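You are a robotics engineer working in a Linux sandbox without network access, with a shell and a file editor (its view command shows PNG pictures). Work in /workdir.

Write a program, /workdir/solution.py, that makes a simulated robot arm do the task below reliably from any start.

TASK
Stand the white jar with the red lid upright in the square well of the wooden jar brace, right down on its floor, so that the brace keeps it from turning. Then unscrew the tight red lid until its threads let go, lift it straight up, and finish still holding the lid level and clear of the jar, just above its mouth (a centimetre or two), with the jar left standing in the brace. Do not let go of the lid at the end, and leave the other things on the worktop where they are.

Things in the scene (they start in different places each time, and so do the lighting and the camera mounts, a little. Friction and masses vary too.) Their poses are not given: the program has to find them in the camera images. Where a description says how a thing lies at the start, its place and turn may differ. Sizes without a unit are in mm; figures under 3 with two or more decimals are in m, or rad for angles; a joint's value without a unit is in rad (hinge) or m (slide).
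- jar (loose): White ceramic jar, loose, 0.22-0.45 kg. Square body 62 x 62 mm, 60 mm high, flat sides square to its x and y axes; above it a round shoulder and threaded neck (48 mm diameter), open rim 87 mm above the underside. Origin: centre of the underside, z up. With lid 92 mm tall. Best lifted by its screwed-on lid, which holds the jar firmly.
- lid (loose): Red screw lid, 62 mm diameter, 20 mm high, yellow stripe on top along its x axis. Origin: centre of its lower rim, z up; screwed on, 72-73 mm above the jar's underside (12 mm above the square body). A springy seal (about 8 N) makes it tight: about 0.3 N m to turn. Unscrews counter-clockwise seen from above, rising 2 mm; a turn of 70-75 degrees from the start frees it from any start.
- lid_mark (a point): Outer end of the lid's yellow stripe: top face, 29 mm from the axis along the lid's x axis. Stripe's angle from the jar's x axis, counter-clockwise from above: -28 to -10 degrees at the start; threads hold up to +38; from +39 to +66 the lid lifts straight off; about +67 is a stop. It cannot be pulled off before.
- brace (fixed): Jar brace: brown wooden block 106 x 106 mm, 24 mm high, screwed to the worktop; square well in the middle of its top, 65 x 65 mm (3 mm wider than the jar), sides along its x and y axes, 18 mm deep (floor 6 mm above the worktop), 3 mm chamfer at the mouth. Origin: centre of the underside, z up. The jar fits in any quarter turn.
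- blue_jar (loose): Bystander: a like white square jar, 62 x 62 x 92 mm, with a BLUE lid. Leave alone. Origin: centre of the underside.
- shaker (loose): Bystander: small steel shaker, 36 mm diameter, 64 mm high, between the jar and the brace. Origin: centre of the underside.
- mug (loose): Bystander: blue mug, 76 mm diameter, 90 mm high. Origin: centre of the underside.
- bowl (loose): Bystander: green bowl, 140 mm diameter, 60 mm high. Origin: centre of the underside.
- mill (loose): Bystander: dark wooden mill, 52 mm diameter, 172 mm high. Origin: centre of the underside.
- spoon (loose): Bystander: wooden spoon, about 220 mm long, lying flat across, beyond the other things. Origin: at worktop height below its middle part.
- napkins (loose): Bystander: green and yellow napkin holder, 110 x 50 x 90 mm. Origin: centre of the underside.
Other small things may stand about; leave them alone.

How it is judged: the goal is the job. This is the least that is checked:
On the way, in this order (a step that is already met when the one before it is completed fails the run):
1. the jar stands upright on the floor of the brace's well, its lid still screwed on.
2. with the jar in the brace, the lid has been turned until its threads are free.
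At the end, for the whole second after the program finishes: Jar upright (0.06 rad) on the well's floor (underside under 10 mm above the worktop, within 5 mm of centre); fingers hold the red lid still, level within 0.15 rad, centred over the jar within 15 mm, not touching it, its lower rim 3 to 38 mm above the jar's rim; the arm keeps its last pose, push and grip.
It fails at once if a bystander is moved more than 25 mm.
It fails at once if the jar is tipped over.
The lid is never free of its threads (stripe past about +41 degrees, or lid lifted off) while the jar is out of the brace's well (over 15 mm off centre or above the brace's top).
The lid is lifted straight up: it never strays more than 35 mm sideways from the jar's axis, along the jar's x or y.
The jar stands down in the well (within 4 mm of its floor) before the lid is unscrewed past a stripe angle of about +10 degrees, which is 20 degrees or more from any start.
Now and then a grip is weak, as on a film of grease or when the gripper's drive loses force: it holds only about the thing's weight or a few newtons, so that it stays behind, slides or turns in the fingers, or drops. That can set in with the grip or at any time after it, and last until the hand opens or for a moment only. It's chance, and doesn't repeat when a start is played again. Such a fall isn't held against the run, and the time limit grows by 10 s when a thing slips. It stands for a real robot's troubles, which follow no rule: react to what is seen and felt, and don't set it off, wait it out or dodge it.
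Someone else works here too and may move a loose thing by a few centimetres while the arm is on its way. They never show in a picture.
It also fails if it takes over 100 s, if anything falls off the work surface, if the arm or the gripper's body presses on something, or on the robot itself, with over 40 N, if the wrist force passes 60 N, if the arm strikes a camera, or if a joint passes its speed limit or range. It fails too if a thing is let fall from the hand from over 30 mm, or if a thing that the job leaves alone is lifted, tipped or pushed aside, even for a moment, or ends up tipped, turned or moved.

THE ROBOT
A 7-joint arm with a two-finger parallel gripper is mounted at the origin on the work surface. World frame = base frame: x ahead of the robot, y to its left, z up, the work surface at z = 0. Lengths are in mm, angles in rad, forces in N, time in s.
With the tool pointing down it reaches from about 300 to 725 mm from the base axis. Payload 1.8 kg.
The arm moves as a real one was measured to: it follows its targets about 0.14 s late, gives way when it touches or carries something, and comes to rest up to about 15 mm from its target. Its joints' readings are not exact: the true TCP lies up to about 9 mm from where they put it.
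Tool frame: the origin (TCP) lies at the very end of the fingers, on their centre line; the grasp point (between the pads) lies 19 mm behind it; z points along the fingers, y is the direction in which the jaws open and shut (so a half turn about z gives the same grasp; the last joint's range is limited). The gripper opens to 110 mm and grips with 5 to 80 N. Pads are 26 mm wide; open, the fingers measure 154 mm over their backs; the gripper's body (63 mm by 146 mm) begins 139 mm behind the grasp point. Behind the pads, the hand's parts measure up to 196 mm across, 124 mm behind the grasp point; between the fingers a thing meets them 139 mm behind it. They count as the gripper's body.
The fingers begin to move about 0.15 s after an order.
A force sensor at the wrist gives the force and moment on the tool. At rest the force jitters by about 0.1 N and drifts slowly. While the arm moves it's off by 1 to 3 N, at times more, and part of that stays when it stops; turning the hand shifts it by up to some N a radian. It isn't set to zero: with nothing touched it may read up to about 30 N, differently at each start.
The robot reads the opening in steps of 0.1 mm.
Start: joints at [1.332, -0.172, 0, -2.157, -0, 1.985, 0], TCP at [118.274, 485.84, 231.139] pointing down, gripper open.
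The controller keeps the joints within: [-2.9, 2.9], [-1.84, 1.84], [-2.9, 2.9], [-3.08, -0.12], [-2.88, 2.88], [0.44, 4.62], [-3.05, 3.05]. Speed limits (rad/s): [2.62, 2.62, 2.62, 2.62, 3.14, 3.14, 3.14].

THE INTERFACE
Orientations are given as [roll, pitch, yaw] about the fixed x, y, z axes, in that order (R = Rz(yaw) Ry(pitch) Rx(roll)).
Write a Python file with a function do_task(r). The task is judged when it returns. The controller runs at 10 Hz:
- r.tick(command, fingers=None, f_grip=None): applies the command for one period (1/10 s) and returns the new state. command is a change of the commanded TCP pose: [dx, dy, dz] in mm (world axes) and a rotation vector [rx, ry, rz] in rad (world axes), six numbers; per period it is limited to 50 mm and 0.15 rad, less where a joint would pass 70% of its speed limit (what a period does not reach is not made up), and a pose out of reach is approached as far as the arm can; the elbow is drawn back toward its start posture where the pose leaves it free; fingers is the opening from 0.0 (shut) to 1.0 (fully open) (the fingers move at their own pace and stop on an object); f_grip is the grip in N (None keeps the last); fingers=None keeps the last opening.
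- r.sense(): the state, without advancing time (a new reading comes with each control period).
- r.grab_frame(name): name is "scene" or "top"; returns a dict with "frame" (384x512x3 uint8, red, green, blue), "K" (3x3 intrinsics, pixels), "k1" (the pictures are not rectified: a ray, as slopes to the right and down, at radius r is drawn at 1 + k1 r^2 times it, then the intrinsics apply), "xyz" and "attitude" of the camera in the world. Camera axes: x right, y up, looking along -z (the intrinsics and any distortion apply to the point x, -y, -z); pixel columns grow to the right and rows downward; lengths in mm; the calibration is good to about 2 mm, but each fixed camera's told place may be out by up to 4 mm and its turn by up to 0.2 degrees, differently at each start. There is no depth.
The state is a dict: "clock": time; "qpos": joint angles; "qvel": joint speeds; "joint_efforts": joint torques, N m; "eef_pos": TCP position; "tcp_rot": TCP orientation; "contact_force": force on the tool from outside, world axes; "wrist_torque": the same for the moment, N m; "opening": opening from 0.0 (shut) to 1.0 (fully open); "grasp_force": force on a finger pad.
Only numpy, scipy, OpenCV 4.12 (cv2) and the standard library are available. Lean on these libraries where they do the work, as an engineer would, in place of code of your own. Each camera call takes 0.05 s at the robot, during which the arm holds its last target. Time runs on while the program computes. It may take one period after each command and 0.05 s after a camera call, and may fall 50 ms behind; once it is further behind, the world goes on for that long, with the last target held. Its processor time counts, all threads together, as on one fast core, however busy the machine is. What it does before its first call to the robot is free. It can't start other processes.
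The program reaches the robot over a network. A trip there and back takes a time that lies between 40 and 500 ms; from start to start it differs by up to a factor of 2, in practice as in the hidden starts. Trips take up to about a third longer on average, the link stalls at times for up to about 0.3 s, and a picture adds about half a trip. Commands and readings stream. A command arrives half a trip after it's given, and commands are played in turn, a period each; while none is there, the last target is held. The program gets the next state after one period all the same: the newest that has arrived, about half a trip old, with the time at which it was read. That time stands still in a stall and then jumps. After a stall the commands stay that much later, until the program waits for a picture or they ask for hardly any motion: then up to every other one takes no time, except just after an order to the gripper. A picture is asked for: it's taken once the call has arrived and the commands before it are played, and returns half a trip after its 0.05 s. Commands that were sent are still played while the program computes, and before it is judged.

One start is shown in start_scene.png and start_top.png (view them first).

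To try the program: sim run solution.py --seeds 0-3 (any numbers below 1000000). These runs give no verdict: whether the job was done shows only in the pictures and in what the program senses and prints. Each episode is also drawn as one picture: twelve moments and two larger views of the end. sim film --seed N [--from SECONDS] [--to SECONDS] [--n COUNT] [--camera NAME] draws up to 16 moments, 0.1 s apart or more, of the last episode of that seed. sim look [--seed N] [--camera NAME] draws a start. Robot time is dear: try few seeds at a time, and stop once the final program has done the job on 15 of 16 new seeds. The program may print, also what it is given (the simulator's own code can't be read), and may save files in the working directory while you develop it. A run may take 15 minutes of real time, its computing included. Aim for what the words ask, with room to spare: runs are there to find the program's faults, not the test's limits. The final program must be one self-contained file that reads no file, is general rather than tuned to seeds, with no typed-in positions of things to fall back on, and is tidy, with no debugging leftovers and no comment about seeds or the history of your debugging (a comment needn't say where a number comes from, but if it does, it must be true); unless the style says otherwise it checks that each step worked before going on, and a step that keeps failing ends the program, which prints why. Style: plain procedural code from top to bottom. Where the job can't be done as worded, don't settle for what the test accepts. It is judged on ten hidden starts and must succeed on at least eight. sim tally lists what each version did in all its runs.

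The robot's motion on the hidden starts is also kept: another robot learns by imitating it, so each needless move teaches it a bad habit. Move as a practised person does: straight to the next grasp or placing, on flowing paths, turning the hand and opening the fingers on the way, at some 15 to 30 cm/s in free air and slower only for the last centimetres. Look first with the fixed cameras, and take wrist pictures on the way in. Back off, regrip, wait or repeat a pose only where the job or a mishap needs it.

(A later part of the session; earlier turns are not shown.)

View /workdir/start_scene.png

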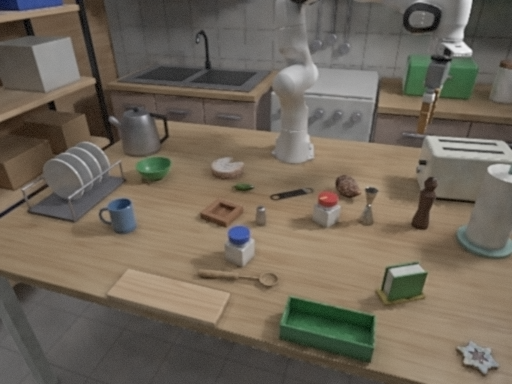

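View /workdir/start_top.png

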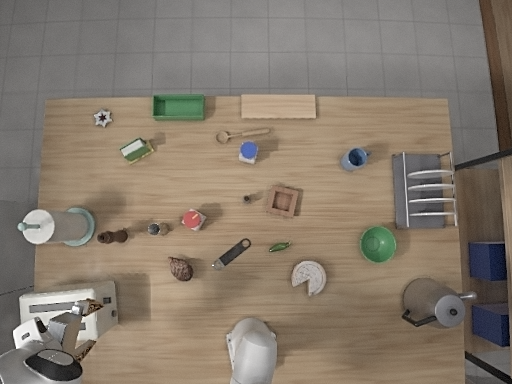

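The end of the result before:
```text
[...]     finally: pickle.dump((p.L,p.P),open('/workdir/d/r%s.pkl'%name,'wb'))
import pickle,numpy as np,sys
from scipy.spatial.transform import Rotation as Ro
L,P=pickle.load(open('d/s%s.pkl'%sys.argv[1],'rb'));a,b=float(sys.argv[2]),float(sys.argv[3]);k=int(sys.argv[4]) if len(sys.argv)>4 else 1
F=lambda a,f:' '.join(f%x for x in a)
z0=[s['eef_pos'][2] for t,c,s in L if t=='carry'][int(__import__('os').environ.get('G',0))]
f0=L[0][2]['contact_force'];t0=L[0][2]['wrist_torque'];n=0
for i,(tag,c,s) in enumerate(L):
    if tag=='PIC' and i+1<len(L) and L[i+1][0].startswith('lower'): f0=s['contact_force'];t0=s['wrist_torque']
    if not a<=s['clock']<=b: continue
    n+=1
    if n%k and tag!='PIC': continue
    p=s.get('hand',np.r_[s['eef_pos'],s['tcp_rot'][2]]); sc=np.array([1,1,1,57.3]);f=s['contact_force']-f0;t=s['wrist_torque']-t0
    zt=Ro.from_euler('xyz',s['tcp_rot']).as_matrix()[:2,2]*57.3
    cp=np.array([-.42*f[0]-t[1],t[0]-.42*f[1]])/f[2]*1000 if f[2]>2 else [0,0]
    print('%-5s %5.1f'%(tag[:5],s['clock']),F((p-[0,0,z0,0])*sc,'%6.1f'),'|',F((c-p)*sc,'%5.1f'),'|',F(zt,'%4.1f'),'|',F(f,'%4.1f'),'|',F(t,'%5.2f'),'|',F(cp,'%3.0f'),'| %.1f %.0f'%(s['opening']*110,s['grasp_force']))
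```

```bash
cd /workdir && sed -n 310,720p v_level.py
```

```bash
cd /workdir && sed -n 366,420p solution.py; sed -n 590,680p solution.py; sim tally
```

```text

def out_of_sight(arm, world):
    """What the shape matching should leave out: the blue jar and the finger on the camera's side."""
    s = arm["state"]
    turn = Rotation.from_euler("xyz", s["tcp_rot"])
    side = np.sign(turn.apply([0, 1, 0])[:2] @ (world["scene"]["xyz"] - s["eef_pos"])[:2])
    gap = opening(arm) / 2 + 2
    outline = ((gap, 0), (gap + 10, 0), (gap, -90), (gap + 26, -90))
    finger = turn.apply([[x, side * y, z] for x in (-13, 13) for y, z in outline])
    return world["hidden"] + [s["eef_pos"] - world["to_arm"][:3] + finger]


def look_again(arm):
    cam = look(arm["r"], "scene")
    arm["state"] = arm["r"].sense()
    arm["sent"] = [arm["sent"][-1]] * (LAG + 1)
    return cam


def along_sight(cam, pose, height):
    """The pose at another height that looks the same from the camera."""
    sight = pose[:3] + [0, 0, BODY_TOP] - cam["xyz"]
    return pose + np.r_[sight * (height - pose[2]) / sight[2], 0]


def refind_jar(arm, world):
    """Updates the pose of the standing jar from the scene camera."""
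    cam, near = look_again(arm), world["jar"]
    hidden = out_of_sight(arm, world)
    jar, misfit = fit(cam, jar_faces, near, hidden, steps=3)
    print("refind", jar - near, misfit)
    if misfit < 0.3 and np.linalg.norm((jar - near)[:2]) < 3 and abs(jar[3] - near[3]) < 0.1:
        return
    lid = find_lid(cam, (near + world["brace"]) / 2, 420, LID_TOP - 8)
    if lid is None:
        raise Failure("the jar is out of sight")
    starts = [fit(cam, jar_faces, lid + [0, 0, 0, near[3] + a], hidden, steps=4) for a in (0, -0.52, 0.52)]
    jar, misfit = fit(cam, jar_faces, min(starts, key=lambda found: found[1])[0], hidden)
    print("refound", jar - near, misfit)
    if misfit > 0.4:
        raise Failure("the jar no longer stands upright")
    for height, radius in ((WELL_FLOOR, 7), (BRACE_TOP - 2, BRACE_HALF)):
        if np.linalg.norm((along_sight(cam, jar, height) - world["brace"])[:2]) < radius:
            jar = along_sight(cam, jar, height)
            break
    world["jar"] = jar


def white_share(cam, brace):
    """How much white shows just above the brace: it drops if the jar leaves the well."""
    mask = np.zeros(cam["frame"].shape[:2], np.uint8)
    paint(cam, mask, square(brace, JAR_HALF - 3, BRACE_TOP), 1, 1)
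    red, _, blue = cam["frame"][(mask > 0) & ~cam["foreign"]].T.astype(float)
    return np.sum(blue > 0.78 * red) / mask.sum()


# ---------------------------------------------------------------- moving the arm

def start_arm(r):
    """The arm's record: "goal" is the pose wanted, "slack" what is added to it to get there."""
    s = r.sense()
    pose = np.r_[s["eef_pos"], s["tcp_rot"][2]]
    return {"r": r, "state": s, "goal": pose, "slack": np.zeros(4), "sent": [pose] * (LAG + 1), "load": None}


def hand(arm):
    """The hand's measured pose. With the jar in it, x and y are those of the jar's underside."""
    s = arm["state"]
    pose = np.r_[s["eef_pos"], arm["goal"][3] + wrap(s["tcp_rot"][2] - arm["goal"][3])]
    if arm["load"] is not None:
        pose[:2] += Rotation.from_euler("xyz", s["tcp_rot"]).apply(arm["load"])[:2]
    return pose


def step(arm, goal=None, trim=(0, 0, 0, 0), **gripper):
    """One period. trim gives, per axis, how quickly the slack follows the arm's shortfall."""
    if goal is not None:
        arm["goal"] = np.array(goal, float)
    arm["slack"] += np.array(trim) * (arm["sent"][-LAG] - hand(arm) - arm["slack"])
    arm["slack"] = np.clip(arm["slack"], [-20, -20, -30, -0.1], [20, 20, 30, 0.1])
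    command = arm["goal"] + arm["slack"]
    change = command - arm["sent"][-1]
    arm["sent"] = arm["sent"][1:] + [command]
    arm["state"] = arm["r"].tick([*change[:3], 0, 0, change[3]], **gripper)


def path(start, legs, smooth=5):
    """Poses, a period apart, along legs of (pose, speed), with the ends and corners rounded."""
    poses, times = [start], [0.0]
    for pose, speed in legs:
        change = pose - poses[-1]
        times.append(times[-1] + 10 * max(np.linalg.norm(change[:3]) / speed, abs(change[3]) / TURN_RATE, 1e-3))
        poses.append(pose)
    ticks = np.arange(2 - smooth, np.ceil(times[-1]) + smooth)
    window = np.hanning(smooth + 2)[1:-1]
    return np.array([np.convolve(np.interp(ticks, times, axis), window / window.sum(), "valid")
                     for axis in np.transpose(poses)]).T


def glide(arm, legs, trim=(0, 0, 0, 0), stop=lambda: False, smooth=5, **gripper):
    """Follows a path; returns False if stop() ended it early."""
    for pose in path(arm["goal"], legs, smooth):
        step(arm, pose, trim, **gripper)
        gripper = {}
        if stop():
            return False
    return True


def wait(arm, periods, until=lambda: False, trim=(0, 0, 0, 0), **gripper):
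    """Holds the goal for at most so many periods; returns whether until() came true."""
    for _ in range(periods):
        step(arm, None, trim, **gripper)
        gripper = {}
        if until():
            return True
    return False


def rebase(arm):
    """Makes the present pose the goal, without changing the command."""
    arm["goal"] = hand(arm)
    arm["slack"] = arm["sent"][-1] - arm["goal"]


def force(arm):
    return np.array(arm["state"]["contact_force"])


def moment(arm):
    return np.array(arm["state"]["wrist_torque"])


def opening(arm):
    return arm["state"]["opening"] * FULL_OPENING


def holding(arm):
    return 2 * LID_R - 12 < opening(arm) < 2 * LID_R + 1


def firm(arm):
    return holding(arm) and arm["state"]["grasp_force"] > 0.6 * GRIP


# ---------------------------------------------------------------- the steps of the job

STILL, SIDEWAYS = (0, 0, 0, 0), (0.45, 0.45, 0, 0.45)


def carry_turn(world):
    return wrap(world["brace"][3] - world["jar"][3], QUARTER)


def grasp_yaw(world):
    """Hand yaw at the jar that keeps the fingers off its neighbours and the unscrewed lid in sight."""
    jar, brace = world["jar"] + world["to_arm"], world["brace"]
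    to_camera = world["scene"]["xyz"] - brace[:3]
    best = np.arctan2(to_camera[1], to_camera[0]) + 0.45 - carry_turn(world) - (STRIPE_FREE - world["stripe"])
    view, xy = plan_view(world["top"], jar, 90, 80, 4.0)
    red, green, blue = np.moveaxis(view, -1, 0)
    taken = (np.maximum(green, blue) > 0.98 * red) & (np.linalg.norm(xy - jar[:2], axis=-1) > 52)
    x, y = (xy[taken] - jar[:2]).T
    yaws = best + np.linspace(-1.2, 1.2, 17)
    crowding = [np.sum((np.abs(x * np.cos(a) + y * np.sin(a)) < 28) & (np.hypot(x, y) < 80)) for a in yaws]
    return yaws[np.argmin(np.array(crowding) + 6 * np.abs(yaws - best))]


def over_jar(world, height, yaw):
    return np.r_[(world["jar"] + world["to_arm"])[:2], world["jar"][2] + height, yaw]


def approach(arm, world):
    """Flies to just above the jar, coming down over the last stretch."""
    above = over_jar(world, LOOK_HEIGHT, grasp_yaw(world))
    way = above - arm["goal"]
    near = above - way * min(1, 70 / np.linalg.norm(way[:2]))
    glide(arm, [(at_height(near, TRAVEL_HEIGHT), FAST), (above + up(35), FAST), (above, BRISK)],
          smooth=7, fingers=READY_OPENING / FULL_OPENING)
    wait(arm, 1)


def open_hand(arm):
    arm["load"] = None
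    wait(arm, 12, lambda: opening(arm) > READY_OPENING - 10, fingers=READY_OPENING / FULL_OPENING)


def close_on_lid(arm, goal):
    """Brings the open fingers round the lid and grips it; returns whether that worked."""
    rebase(arm)
    free = force(arm)

    def blocked():
        return force(arm)[2] - free[2] > 7

    def arrived():
        miss = hand(arm) - goal
        return blocked() or (np.linalg.norm(miss[:2]) < 3 and abs(miss[2]) < 3)

    entry = at_height(goal, min(arm["goal"][2], goal[2] + 40))
    trim = SIDEWAYS if np.linalg.norm((goal - arm["goal"]) * [1, 1, 0, 100]) < 15 else (0, 0, 0, 0)
    if glide(arm, [(entry, 100), (goal, 70)], trim, blocked, smooth=4):
        wait(arm, LAG - 1, arrived, trim) or wait(arm, 15, arrived, (0.3, 0.3, 0.3, 0.3))
    if blocked():
        return False
    for _ in range(ATTEMPTS):
        if wait(arm, 14, lambda: firm(arm) or opening(arm) < LID_R, fingers=0.0, f_grip=GRIP) or not holding(arm):
            break
        print("The grip is weak; gripping again.")
        open_hand(arm)
    print("grip", hand(arm) - goal, opening(arm), arm["state"]["grasp_force"])
    return firm(arm)


def pick_up(arm, world):
    """Grips the standing jar by its lid; returns whether that worked."""
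    refind_jar(arm, world)
    if np.linalg.norm((over_jar(world, 0, 0) - hand(arm))[:2]) > 60:
        glide(arm, [(over_jar(world, LOOK_HEIGHT, grasp_yaw(world)), 200)])
        wait(arm, 2)
        refind_jar(arm, world)
    if not close_on_lid(arm, over_jar(world, GRASP_HEIGHT, arm["goal"][3])):
        open_hand(arm)
        glide(arm, [(at_height(arm["goal"], world["jar"][2] + LOOK_HEIGHT), BRISK)])
        return False
    world["grasp"] = hand(arm) - up(world["jar"][2])
    arm["load"] = Rotation.from_euler("xyz", arm["state"]["tcp_rot"]).inv().apply([0, 0, -world["grasp"][2]])
    return True


def carry(arm, world):
    """Carries the jar to just above the well; returns whether it is still held there.

    A grip that weakens before the jar has left its place is answered by setting it down again.
    """
    start = arm["sent"][-1]
    arm["goal"], arm["slack"] = start, np.zeros(4)
    grasp, well = world["grasp"], (world["brace"] + world["to_arm"])[:2]
    place = np.r_[well * (1 + DRAG / np.linalg.norm(well)), grasp[2] + SAG + HOVER, grasp[3] + carry_turn(world)]
    clearance = CARRY_HEIGHT if world["jar"][2] == 0 else HOVER
    if world["blue"] is not None and world["jar"][2] == 0:
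        if np.linalg.norm(np.linspace(grasp[:2], well, 20) - world["blue"][:2], axis=1).min() < 115:
            clearance = LID_TOP + 28
    height = grasp[2] + SAG + clearance

    def slipping():
        return not holding(arm) or (not firm(arm) and np.linalg.norm((arm["goal"] - start)[:2]) < 10)

    legs = [(at_height(start, height), 180), (at_height(place, height), 250), (place + up(12), 120), (place, 60)]
    if glide(arm, legs, stop=slipping) and not wait(arm, 2, lambda: not holding(arm)):
        return True
    if arm["goal"][2] > start[2] + 15 and not wait(arm, LAG + 3, lambda: not holding(arm)):
        glide(arm, [(at_height(start, arm["goal"][2]), 80), (start + up(15), 100), (start, SLOW)])
        wait(arm, LAG)
    return False


def sight_well(arm, world):
    """Looks at the hanging jar; returns the hand pose that stands it on the well's floor."""
    cam = look_again(arm)
    now, brace, hidden = hand(arm), world["brace"], out_of_sight(arm, world)
    expected = at_height(world["jar"], 0) + now - world["grasp"]
    jar, misfit = fit(cam, jar_faces, expected, hidden, world["scene"])
    lid = np.r_[ring(jar, LID_R + 14, LID_RIM + 5, 12), ring(jar, LID_R + 14, LID_TOP + 8, 12)]
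    body, body_misfit = fit(cam, jar_faces, jar, hidden + [lid], world["scene"], steps=5)
    print("hover", jar - expected, misfit, body - jar, body_misfit, "off", (brace - jar)[:2], wrap(brace[3] - jar[3], QUARTER))
    if misfit > 0.4:
        jar = expected
    elif body_misfit < 0.25 and np.linalg.norm((body - jar)[:2]) < 4:
        jar = body
    further = along_sight(cam, jar, jar[2] - 1) - jar
    slid = (expected - jar)[:2] @ further[:2] / (further[:2] @ further[:2])
    if slid > 6:
        print("The jar has slid down in the fingers.")
        jar = jar + slid * further
    jar[:2] -= SIGHT_BIAS * further[:2] / np.linalg.norm(further[:2])
    if abs(jar[3] - expected[3]) < 0.1:
        jar[3] += 0.2 * (expected[3] - jar[3])
    return now + np.r_[(brace - jar)[:2], WELL_FLOOR - jar[2], wrap(brace[3] - jar[3], QUARTER)]


def lower_into_well(arm, seated):
    """Lowers the jar, giving way to the chamfer's sideways push and wriggling it if it sticks.

    Returns whether it reached the floor and, if not, a level direction away from what held it up.
    """
    rebase(arm)
    free_force, free_moment = force(arm), moment(arm)
    rim = seated[2] + BRACE_TOP - WELL_FLOOR
    lever = (SENSOR_TO_TCP + GRASP_HEIGHT) / 1000
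    away, held_up = np.zeros(2), 0
    for _ in range(90):
        now = hand(arm)
        push, twist = force(arm) - free_force, moment(arm) - free_moment
        if not holding(arm) or held_up > 38:
            break
        if now[2] < seated[2] + (2.5 if push[2] > 3 else 0.7):
            return True, away
        entered = now[2] < rim - 5
        touching = push[2] > 1.5 and now[2] < rim + 8
        held_up += touching
        if touching and held_up < 12:
            away += [twist[1] + lever * push[0], lever * push[1] - twist[0]]
        if held_up or entered:
            arm["slack"][:2] += 0.4 * (push[:2] - np.clip(push[:2], -0.3, 0.3))
            near_floor = now[2] < seated[2] + 6 and not touching
            sink = 1.0 if near_floor else min(2.5 if entered else 1.7, 0.35 * (8 - push[2]))
        elif now[2] > rim + 19:
            sink = 2.6
        else:
            sink = 0.8 if np.linalg.norm((now - seated)[:2]) > 2 else 1.7
        wriggle = 0.06 * np.sin((held_up - 12) * 0.5) * (held_up > 12 and touching)
        change = seated + [0, 0, 0, wriggle] - arm["goal"]
        change[2] = -sink
        step(arm, arm["goal"] + np.clip(change, [-3, -3, -3, -0.03], [3, 3, 3, 0.03]),
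             STILL if held_up or entered else SIDEWAYS)
    return False, away / (np.linalg.norm(away) + 1e-9)


def seat(arm, world):
    """Stands the hanging jar on the well's floor; returns False if it gets away from the fingers."""
    shift = np.zeros(2)
    for _ in range(ATTEMPTS):
        if not holding(arm):
            return False
        seated = sight_well(arm, world)
        done, away = lower_into_well(arm, seated + [*shift, 0, 0])
        print("seated", done, away, hand(arm) - seated, arm["state"]["clock"])
        if done or not holding(arm):
            return done
        print("The jar sticks in the mouth of the well; lining it up again.")
        shift += 2.5 * away
        arm["goal"], arm["slack"] = arm["sent"][-1], np.zeros(4)
        glide(arm, [(seated + [*shift, HOVER - WELL_FLOOR + 2 * SAG, 0], 80)])
        wait(arm, 3)
    raise Failure("the jar will not go into the well")


def put_jar_in_brace(arm, world):
    """Takes the jar from wherever it stands to the well's floor, and keeps hold of its lid."""
    for _ in range(ATTEMPTS):
        if not pick_up(arm, world):
            print("The fingers missed the lid; looking again.")
        elif world["jar"][2] == WELL_FLOOR or (carry(arm, world) and seat(arm, world)):
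            return
        else:
            print("The jar slipped; taking it again.")
            lost = not holding(arm)
            open_hand(arm)
            if lost and arm["goal"][2] < LOOK_HEIGHT + 10:
                glide(arm, [(at_height(arm["goal"], LOOK_HEIGHT + BRACE_TOP), BRISK)])
    raise Failure("the jar could not be kept in the fingers")


def turn_lid(arm, angle):
    """Turns the hand with hardly any push, letting it follow the lid's axis and the threads' rise.

    Returns False, at once, if the grip is felt to weaken.
    """
    rebase(arm)
    free = moment(arm)[2]
    poses = path(arm["goal"], [(arm["goal"] + [0, 0, 1.6 * angle, angle], SLOW)], smooth=6)
    for pose in [*poses, poses[-1]]:
        if not firm(arm):
            return False
        if free - moment(arm)[2] > 0.8:
            print("The lid has reached its stop.")
            glide(arm, [(at_height(hand(arm), pose[2]) - [0, 0, 0, 0.15], SLOW)])
            break
        slack = np.r_[(hand(arm) - pose)[:2], 3.0, 0.02]
        arm["slack"] += 0.25 * (slack - arm["slack"])
        step(arm, pose)
    return True


def lift_lid(arm):
    """Lifts straight up until the lid's rim is well above the jar's; returns whether the grip stayed firm."""
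    rebase(arm)
    goal = arm["goal"] + up(LID_LIFT)
    arm["goal"][2] += arm["slack"][2] - SAG
    arm["slack"][2] = SAG
    level = (0.2, 0.2, 0, 0)

    def there():
        return hand(arm)[2] > goal[2] - 5 or not firm(arm)

    if glide(arm, [(goal, 45)], level, lambda: not firm(arm)):
        wait(arm, LAG, there, level) or wait(arm, 15, there, (0.2, 0.2, 0.2, 0))
    return firm(arm)


def regrip(arm, pose):
    """Lets go of the lid of the seated jar and grips it anew at a pose."""
    for _ in range(ATTEMPTS):
        open_hand(arm)
        if close_on_lid(arm, pose):
            return
        glide(arm, [(pose + up(35), BRISK)])
    raise Failure("the lid could not be gripped")


def unscrew(arm, world, grasp):
    """Turns the lid until the picture shows its stripe where the threads are free.

    Returns that picture and the lid's pose in it.
    """
    jar_yaw = world["jar"][3] + carry_turn(world)
    for _ in range(ATTEMPTS + 2):
        start = hand(arm)[3]
        short = STRIPE_FREE - world["stripe"]
        if short > 0.15 and not turn_lid(arm, short + WELL_PLAY):
```

```text
    paint(cam, mask, square(brace, JAR_HALF - 3, BRACE_TOP), 1, 1)
    red, _, blue = cam["frame"][(mask > 0) & ~cam["foreign"]].T.astype(float)
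    return np.sum(blue > 0.78 * red) / mask.sum()


# ---------------------------------------------------------------- moving the arm

def start_arm(r):
    """The arm's record: "goal" is the pose wanted, "slack" what is added to it to get there."""
    s = r.sense()
    pose = np.r_[s["eef_pos"], s["tcp_rot"][2]]
    return {"r": r, "state": s, "goal": pose, "slack": np.zeros(4), "sent": [pose] * (LAG + 1),
            "load": None, "lean": np.zeros(3), "lean_goal": np.zeros(3)}


def hand(arm):
    """The hand's measured pose; with the jar in it, as if it stood upright over the jar's underside."""
    s = arm["state"]
    pose = np.r_[s["eef_pos"], arm["goal"][3] + wrap(s["tcp_rot"][2] - arm["goal"][3])]
    if arm["load"] is not None:
        pose[:3] += Rotation.from_euler("xyz", s["tcp_rot"]).apply(arm["load"]) + [0, 0, np.linalg.norm(arm["load"])]
    return pose


def step(arm, goal=None, trim=(0, 0, 0, 0), **gripper):
    """One period. trim gives, per axis, how quickly the slack follows the arm's shortfall."""
    if goal is not None:
        arm["goal"] = np.array(goal, float)
    arm["slack"] += np.array(trim) * (arm["sent"][-LAG] - hand(arm) - arm["slack"])
    arm["slack"] = np.clip(arm["slack"], [-20, -20, -30, -0.1], [20, 20, 30, 0.1])
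    command = arm["goal"] + arm["slack"]
    change = command - arm["sent"][-1]
    arm["sent"] = arm["sent"][1:] + [command]
    before = Rotation.from_rotvec(arm["lean"])
    arm["lean"] = arm["lean"] + np.clip(0.5 * (arm["lean_goal"] - arm["lean"]), -LEAN_RATE, LEAN_RATE)
    after = Rotation.from_rotvec(arm["lean"])
    swing = after.apply([0, 0, GRASP_HEIGHT]) - before.apply([0, 0, GRASP_HEIGHT])
    turn = after * Rotation.from_rotvec([0, 0, change[3]]) * before.inv()
    arm["state"] = arm["r"].tick([*(change[:3] + swing), *turn.as_rotvec()], **gripper)


def path(start, legs, smooth=5):
    """Poses, a period apart, along legs of (pose, speed), with the ends and corners rounded."""
    poses, times = [start], [0.0]
    for pose, speed in legs:
        change = pose - poses[-1]
        times.append(times[-1] + 10 * max(np.linalg.norm(change[:3]) / speed, abs(change[3]) / TURN_RATE, 1e-3))
        poses.append(pose)
    ticks = np.arange(2 - smooth, np.ceil(times[-1]) + smooth)
    window = np.hanning(smooth + 2)[1:-1]
    return np.array([np.convolve(np.interp(ticks, times, axis), window / window.sum(), "valid")
                     for axis in np.transpose(poses)]).T


def glide(arm, legs, trim=(0, 0, 0, 0), stop=lambda: False, smooth=5, **gripper):
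    if arm["goal"][2] > start[2] + 15 and not wait(arm, LAG + 3, lambda: not holding(arm)):
        glide(arm, [(at_height(start, arm["goal"][2]), 80), (start + up(15), 100), (start, SLOW)])
        wait(arm, LAG)
    return False


def sight_well(arm, world):
    """Looks at the hanging jar; returns the hand pose that stands it on the well's floor."""
    cam = look_again(arm)
    now, brace, hidden = hand(arm), world["brace"], out_of_sight(arm, world)
    expected = at_height(world["jar"], 0) + now - world["grasp"]
    axis = Rotation.from_euler("xyz", arm["state"]["tcp_rot"]).apply(arm["load"])
    lean = np.cross([0, 0, -1], axis / np.linalg.norm(axis))[:2]
    jar, misfit = fit(cam, jar_faces, np.r_[expected, lean], hidden, world["scene"])
    lid = np.r_[ring(jar, LID_R + 14, LID_RIM + 5, 12), ring(jar, LID_R + 14, LID_TOP + 8, 12)]
    body, body_misfit = fit(cam, jar_faces, jar, hidden + [lid], world["scene"], steps=5)
    jar, body = jar[:4], body[:4]
    print("hover", jar - expected, misfit, body - jar, body_misfit, "off", (brace - jar)[:2], wrap(brace[3] - jar[3], QUARTER))
    if misfit > 0.4:
        jar = expected
    elif body_misfit < 0.25 and np.linalg.norm((body - jar)[:2]) < 4:
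        jar = body
    further = along_sight(cam, jar, jar[2] - 1) - jar
    slid = (expected - jar)[:2] @ further[:2] / (further[:2] @ further[:2])
    if slid > 6:
        print("The jar has slid down in the fingers.")
        jar = jar + slid * further
    jar[:2] -= SIGHT_BIAS * further[:2] / np.linalg.norm(further[:2])
    if abs(jar[3] - expected[3]) < 0.1:
        jar[3] += 0.25 * (expected[3] - jar[3])
    return now + np.r_[(brace - jar)[:2], WELL_FLOOR - jar[2], wrap(brace[3] - jar[3], QUARTER)]


def lower_into_well(arm, seated, toward):
    """Dips the leaning jar's low corner into the well, slides it against the two walls that the
    rows of toward point at, then lets the jar down and upright. Returns whether it reached the floor.
    """
    rebase(arm)
    free = force(arm)
    rim = seated[2] + BRACE_TOP - WELL_FLOOR
    slide, sliding, entered = np.full(2, -INSET), 0, False
    for _ in range(100):
        now, push = hand(arm), force(arm) - free
        if not holding(arm) or (sliding > 45 and not entered):
            break
        entered = entered or now[2] < rim - 5
        sliding += now[2] < rim + 6
        if entered:
            if now[2] < seated[2] + (2.5 if push[2] > 3 else 0.7) and np.linalg.norm(arm["lean"]) < 0.02:
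                return True
            arm["lean_goal"] = np.zeros(3)
            slide *= 0.7
            arm["slack"][:2] += 0.25 * (push[:2] - np.clip(push[:2], -1, 1))
            sink = min(2.0 if now[2] > seated[2] + 7 else 1.0, 0.35 * (9 - push[2]))
        elif sliding:
            against = -toward @ push[:2]
            slide += np.where(slide < 6, 2.0, np.clip(0.3 * (3 + 0.4 * push[2] - against), -1, 1))
            slide = np.minimum(slide, 20)
            sink = min(1.2, 0.35 * (4 - push[2]))
        else:
            sink = 2.8 if now[2] > rim + 20 else 1.6
        wriggle = 0.06 * np.sin((sliding - 20) * 0.5) * (sliding > 20 and not entered)
        change = seated + [*(slide @ toward), 0, wriggle] - arm["goal"]
        change[2] = -sink
        step(arm, arm["goal"] + np.clip(change, [-3, -3, -3, -0.03], [3, 3, 3, 0.03]), STILL if sliding else SIDEWAYS)
    return False


def seat(arm, world):
    """Stands the hanging jar on the well's floor; returns False if it gets away from the fingers."""
    toward = corner_walls(world)
    for _ in range(ATTEMPTS):
        if not holding(arm):
            return False
        seated = sight_well(arm, world)
        done = lower_into_well(arm, seated, toward)
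        print("seated", done, hand(arm) - seated, arm["state"]["clock"])
        if done or not holding(arm):
            return done
        print("The jar sticks in the mouth of the well; lining it up again.")
        arm["goal"], arm["slack"] = arm["sent"][-1], np.zeros(4)
        glide(arm, [(seated + [*(-INSET * toward.sum(0)), HOVER - WELL_FLOOR + 2 * SAG, 0], 80)])
        arm["lean_goal"] = corner_lean(world)
        wait(arm, 15, lambda: np.linalg.norm(arm["lean_goal"] - arm["lean"]) < 0.005)
        wait(arm, 2)
    raise Failure("the jar will not go into the well")


def put_jar_in_brace(arm, world):
    """Takes the jar from wherever it stands to the well's floor, and keeps hold of its lid."""
    for _ in range(ATTEMPTS):
version 1, grab.py: 16 runs, on seeds 0-15; peak wrist force 0 N, highest fall 0 mm, largest shift of a thing to be left alone 0 mm
version 2, exp.py: 1 runs, on seeds 1; peak wrist force 11 N, highest fall 1 mm, largest shift of a thing to be left alone 0 mm
version 3, dev.py: 4 runs, on seeds 0-3; peak wrist force 14 N, highest fall 1 mm, largest shift of a thing to be left alone 0 mm
version 4, dev.py: 4 runs, on seeds 0-3; peak wrist force 20 N, highest fall 4 mm, largest shift of a thing to be left alone 0 mm
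version 5, dev.py: 4 runs, on seeds 0-3; peak wrist force 15 N, highest fall 1 mm, largest shift of a thing to be left alone 0 mm
version 6, dev.py: 8 runs, on seeds 4-11; peak wrist force 19 N, highest fall 3 mm, largest shift of a thing to be left alone 0 mm
version 7, dev.py: 8 runs, on seeds 0,5-6,8-9,12-14; peak wrist force 10 N, highest fall 1 mm, largest shift of a thing to be left alone 0 mm
version 8, dev.py: 4 runs, on seeds 0,5,8,14; peak wrist force 10 N, highest fall 1 mm, largest shift of a thing to be left alone 0 mm
The program as it stands hasn't run.
```

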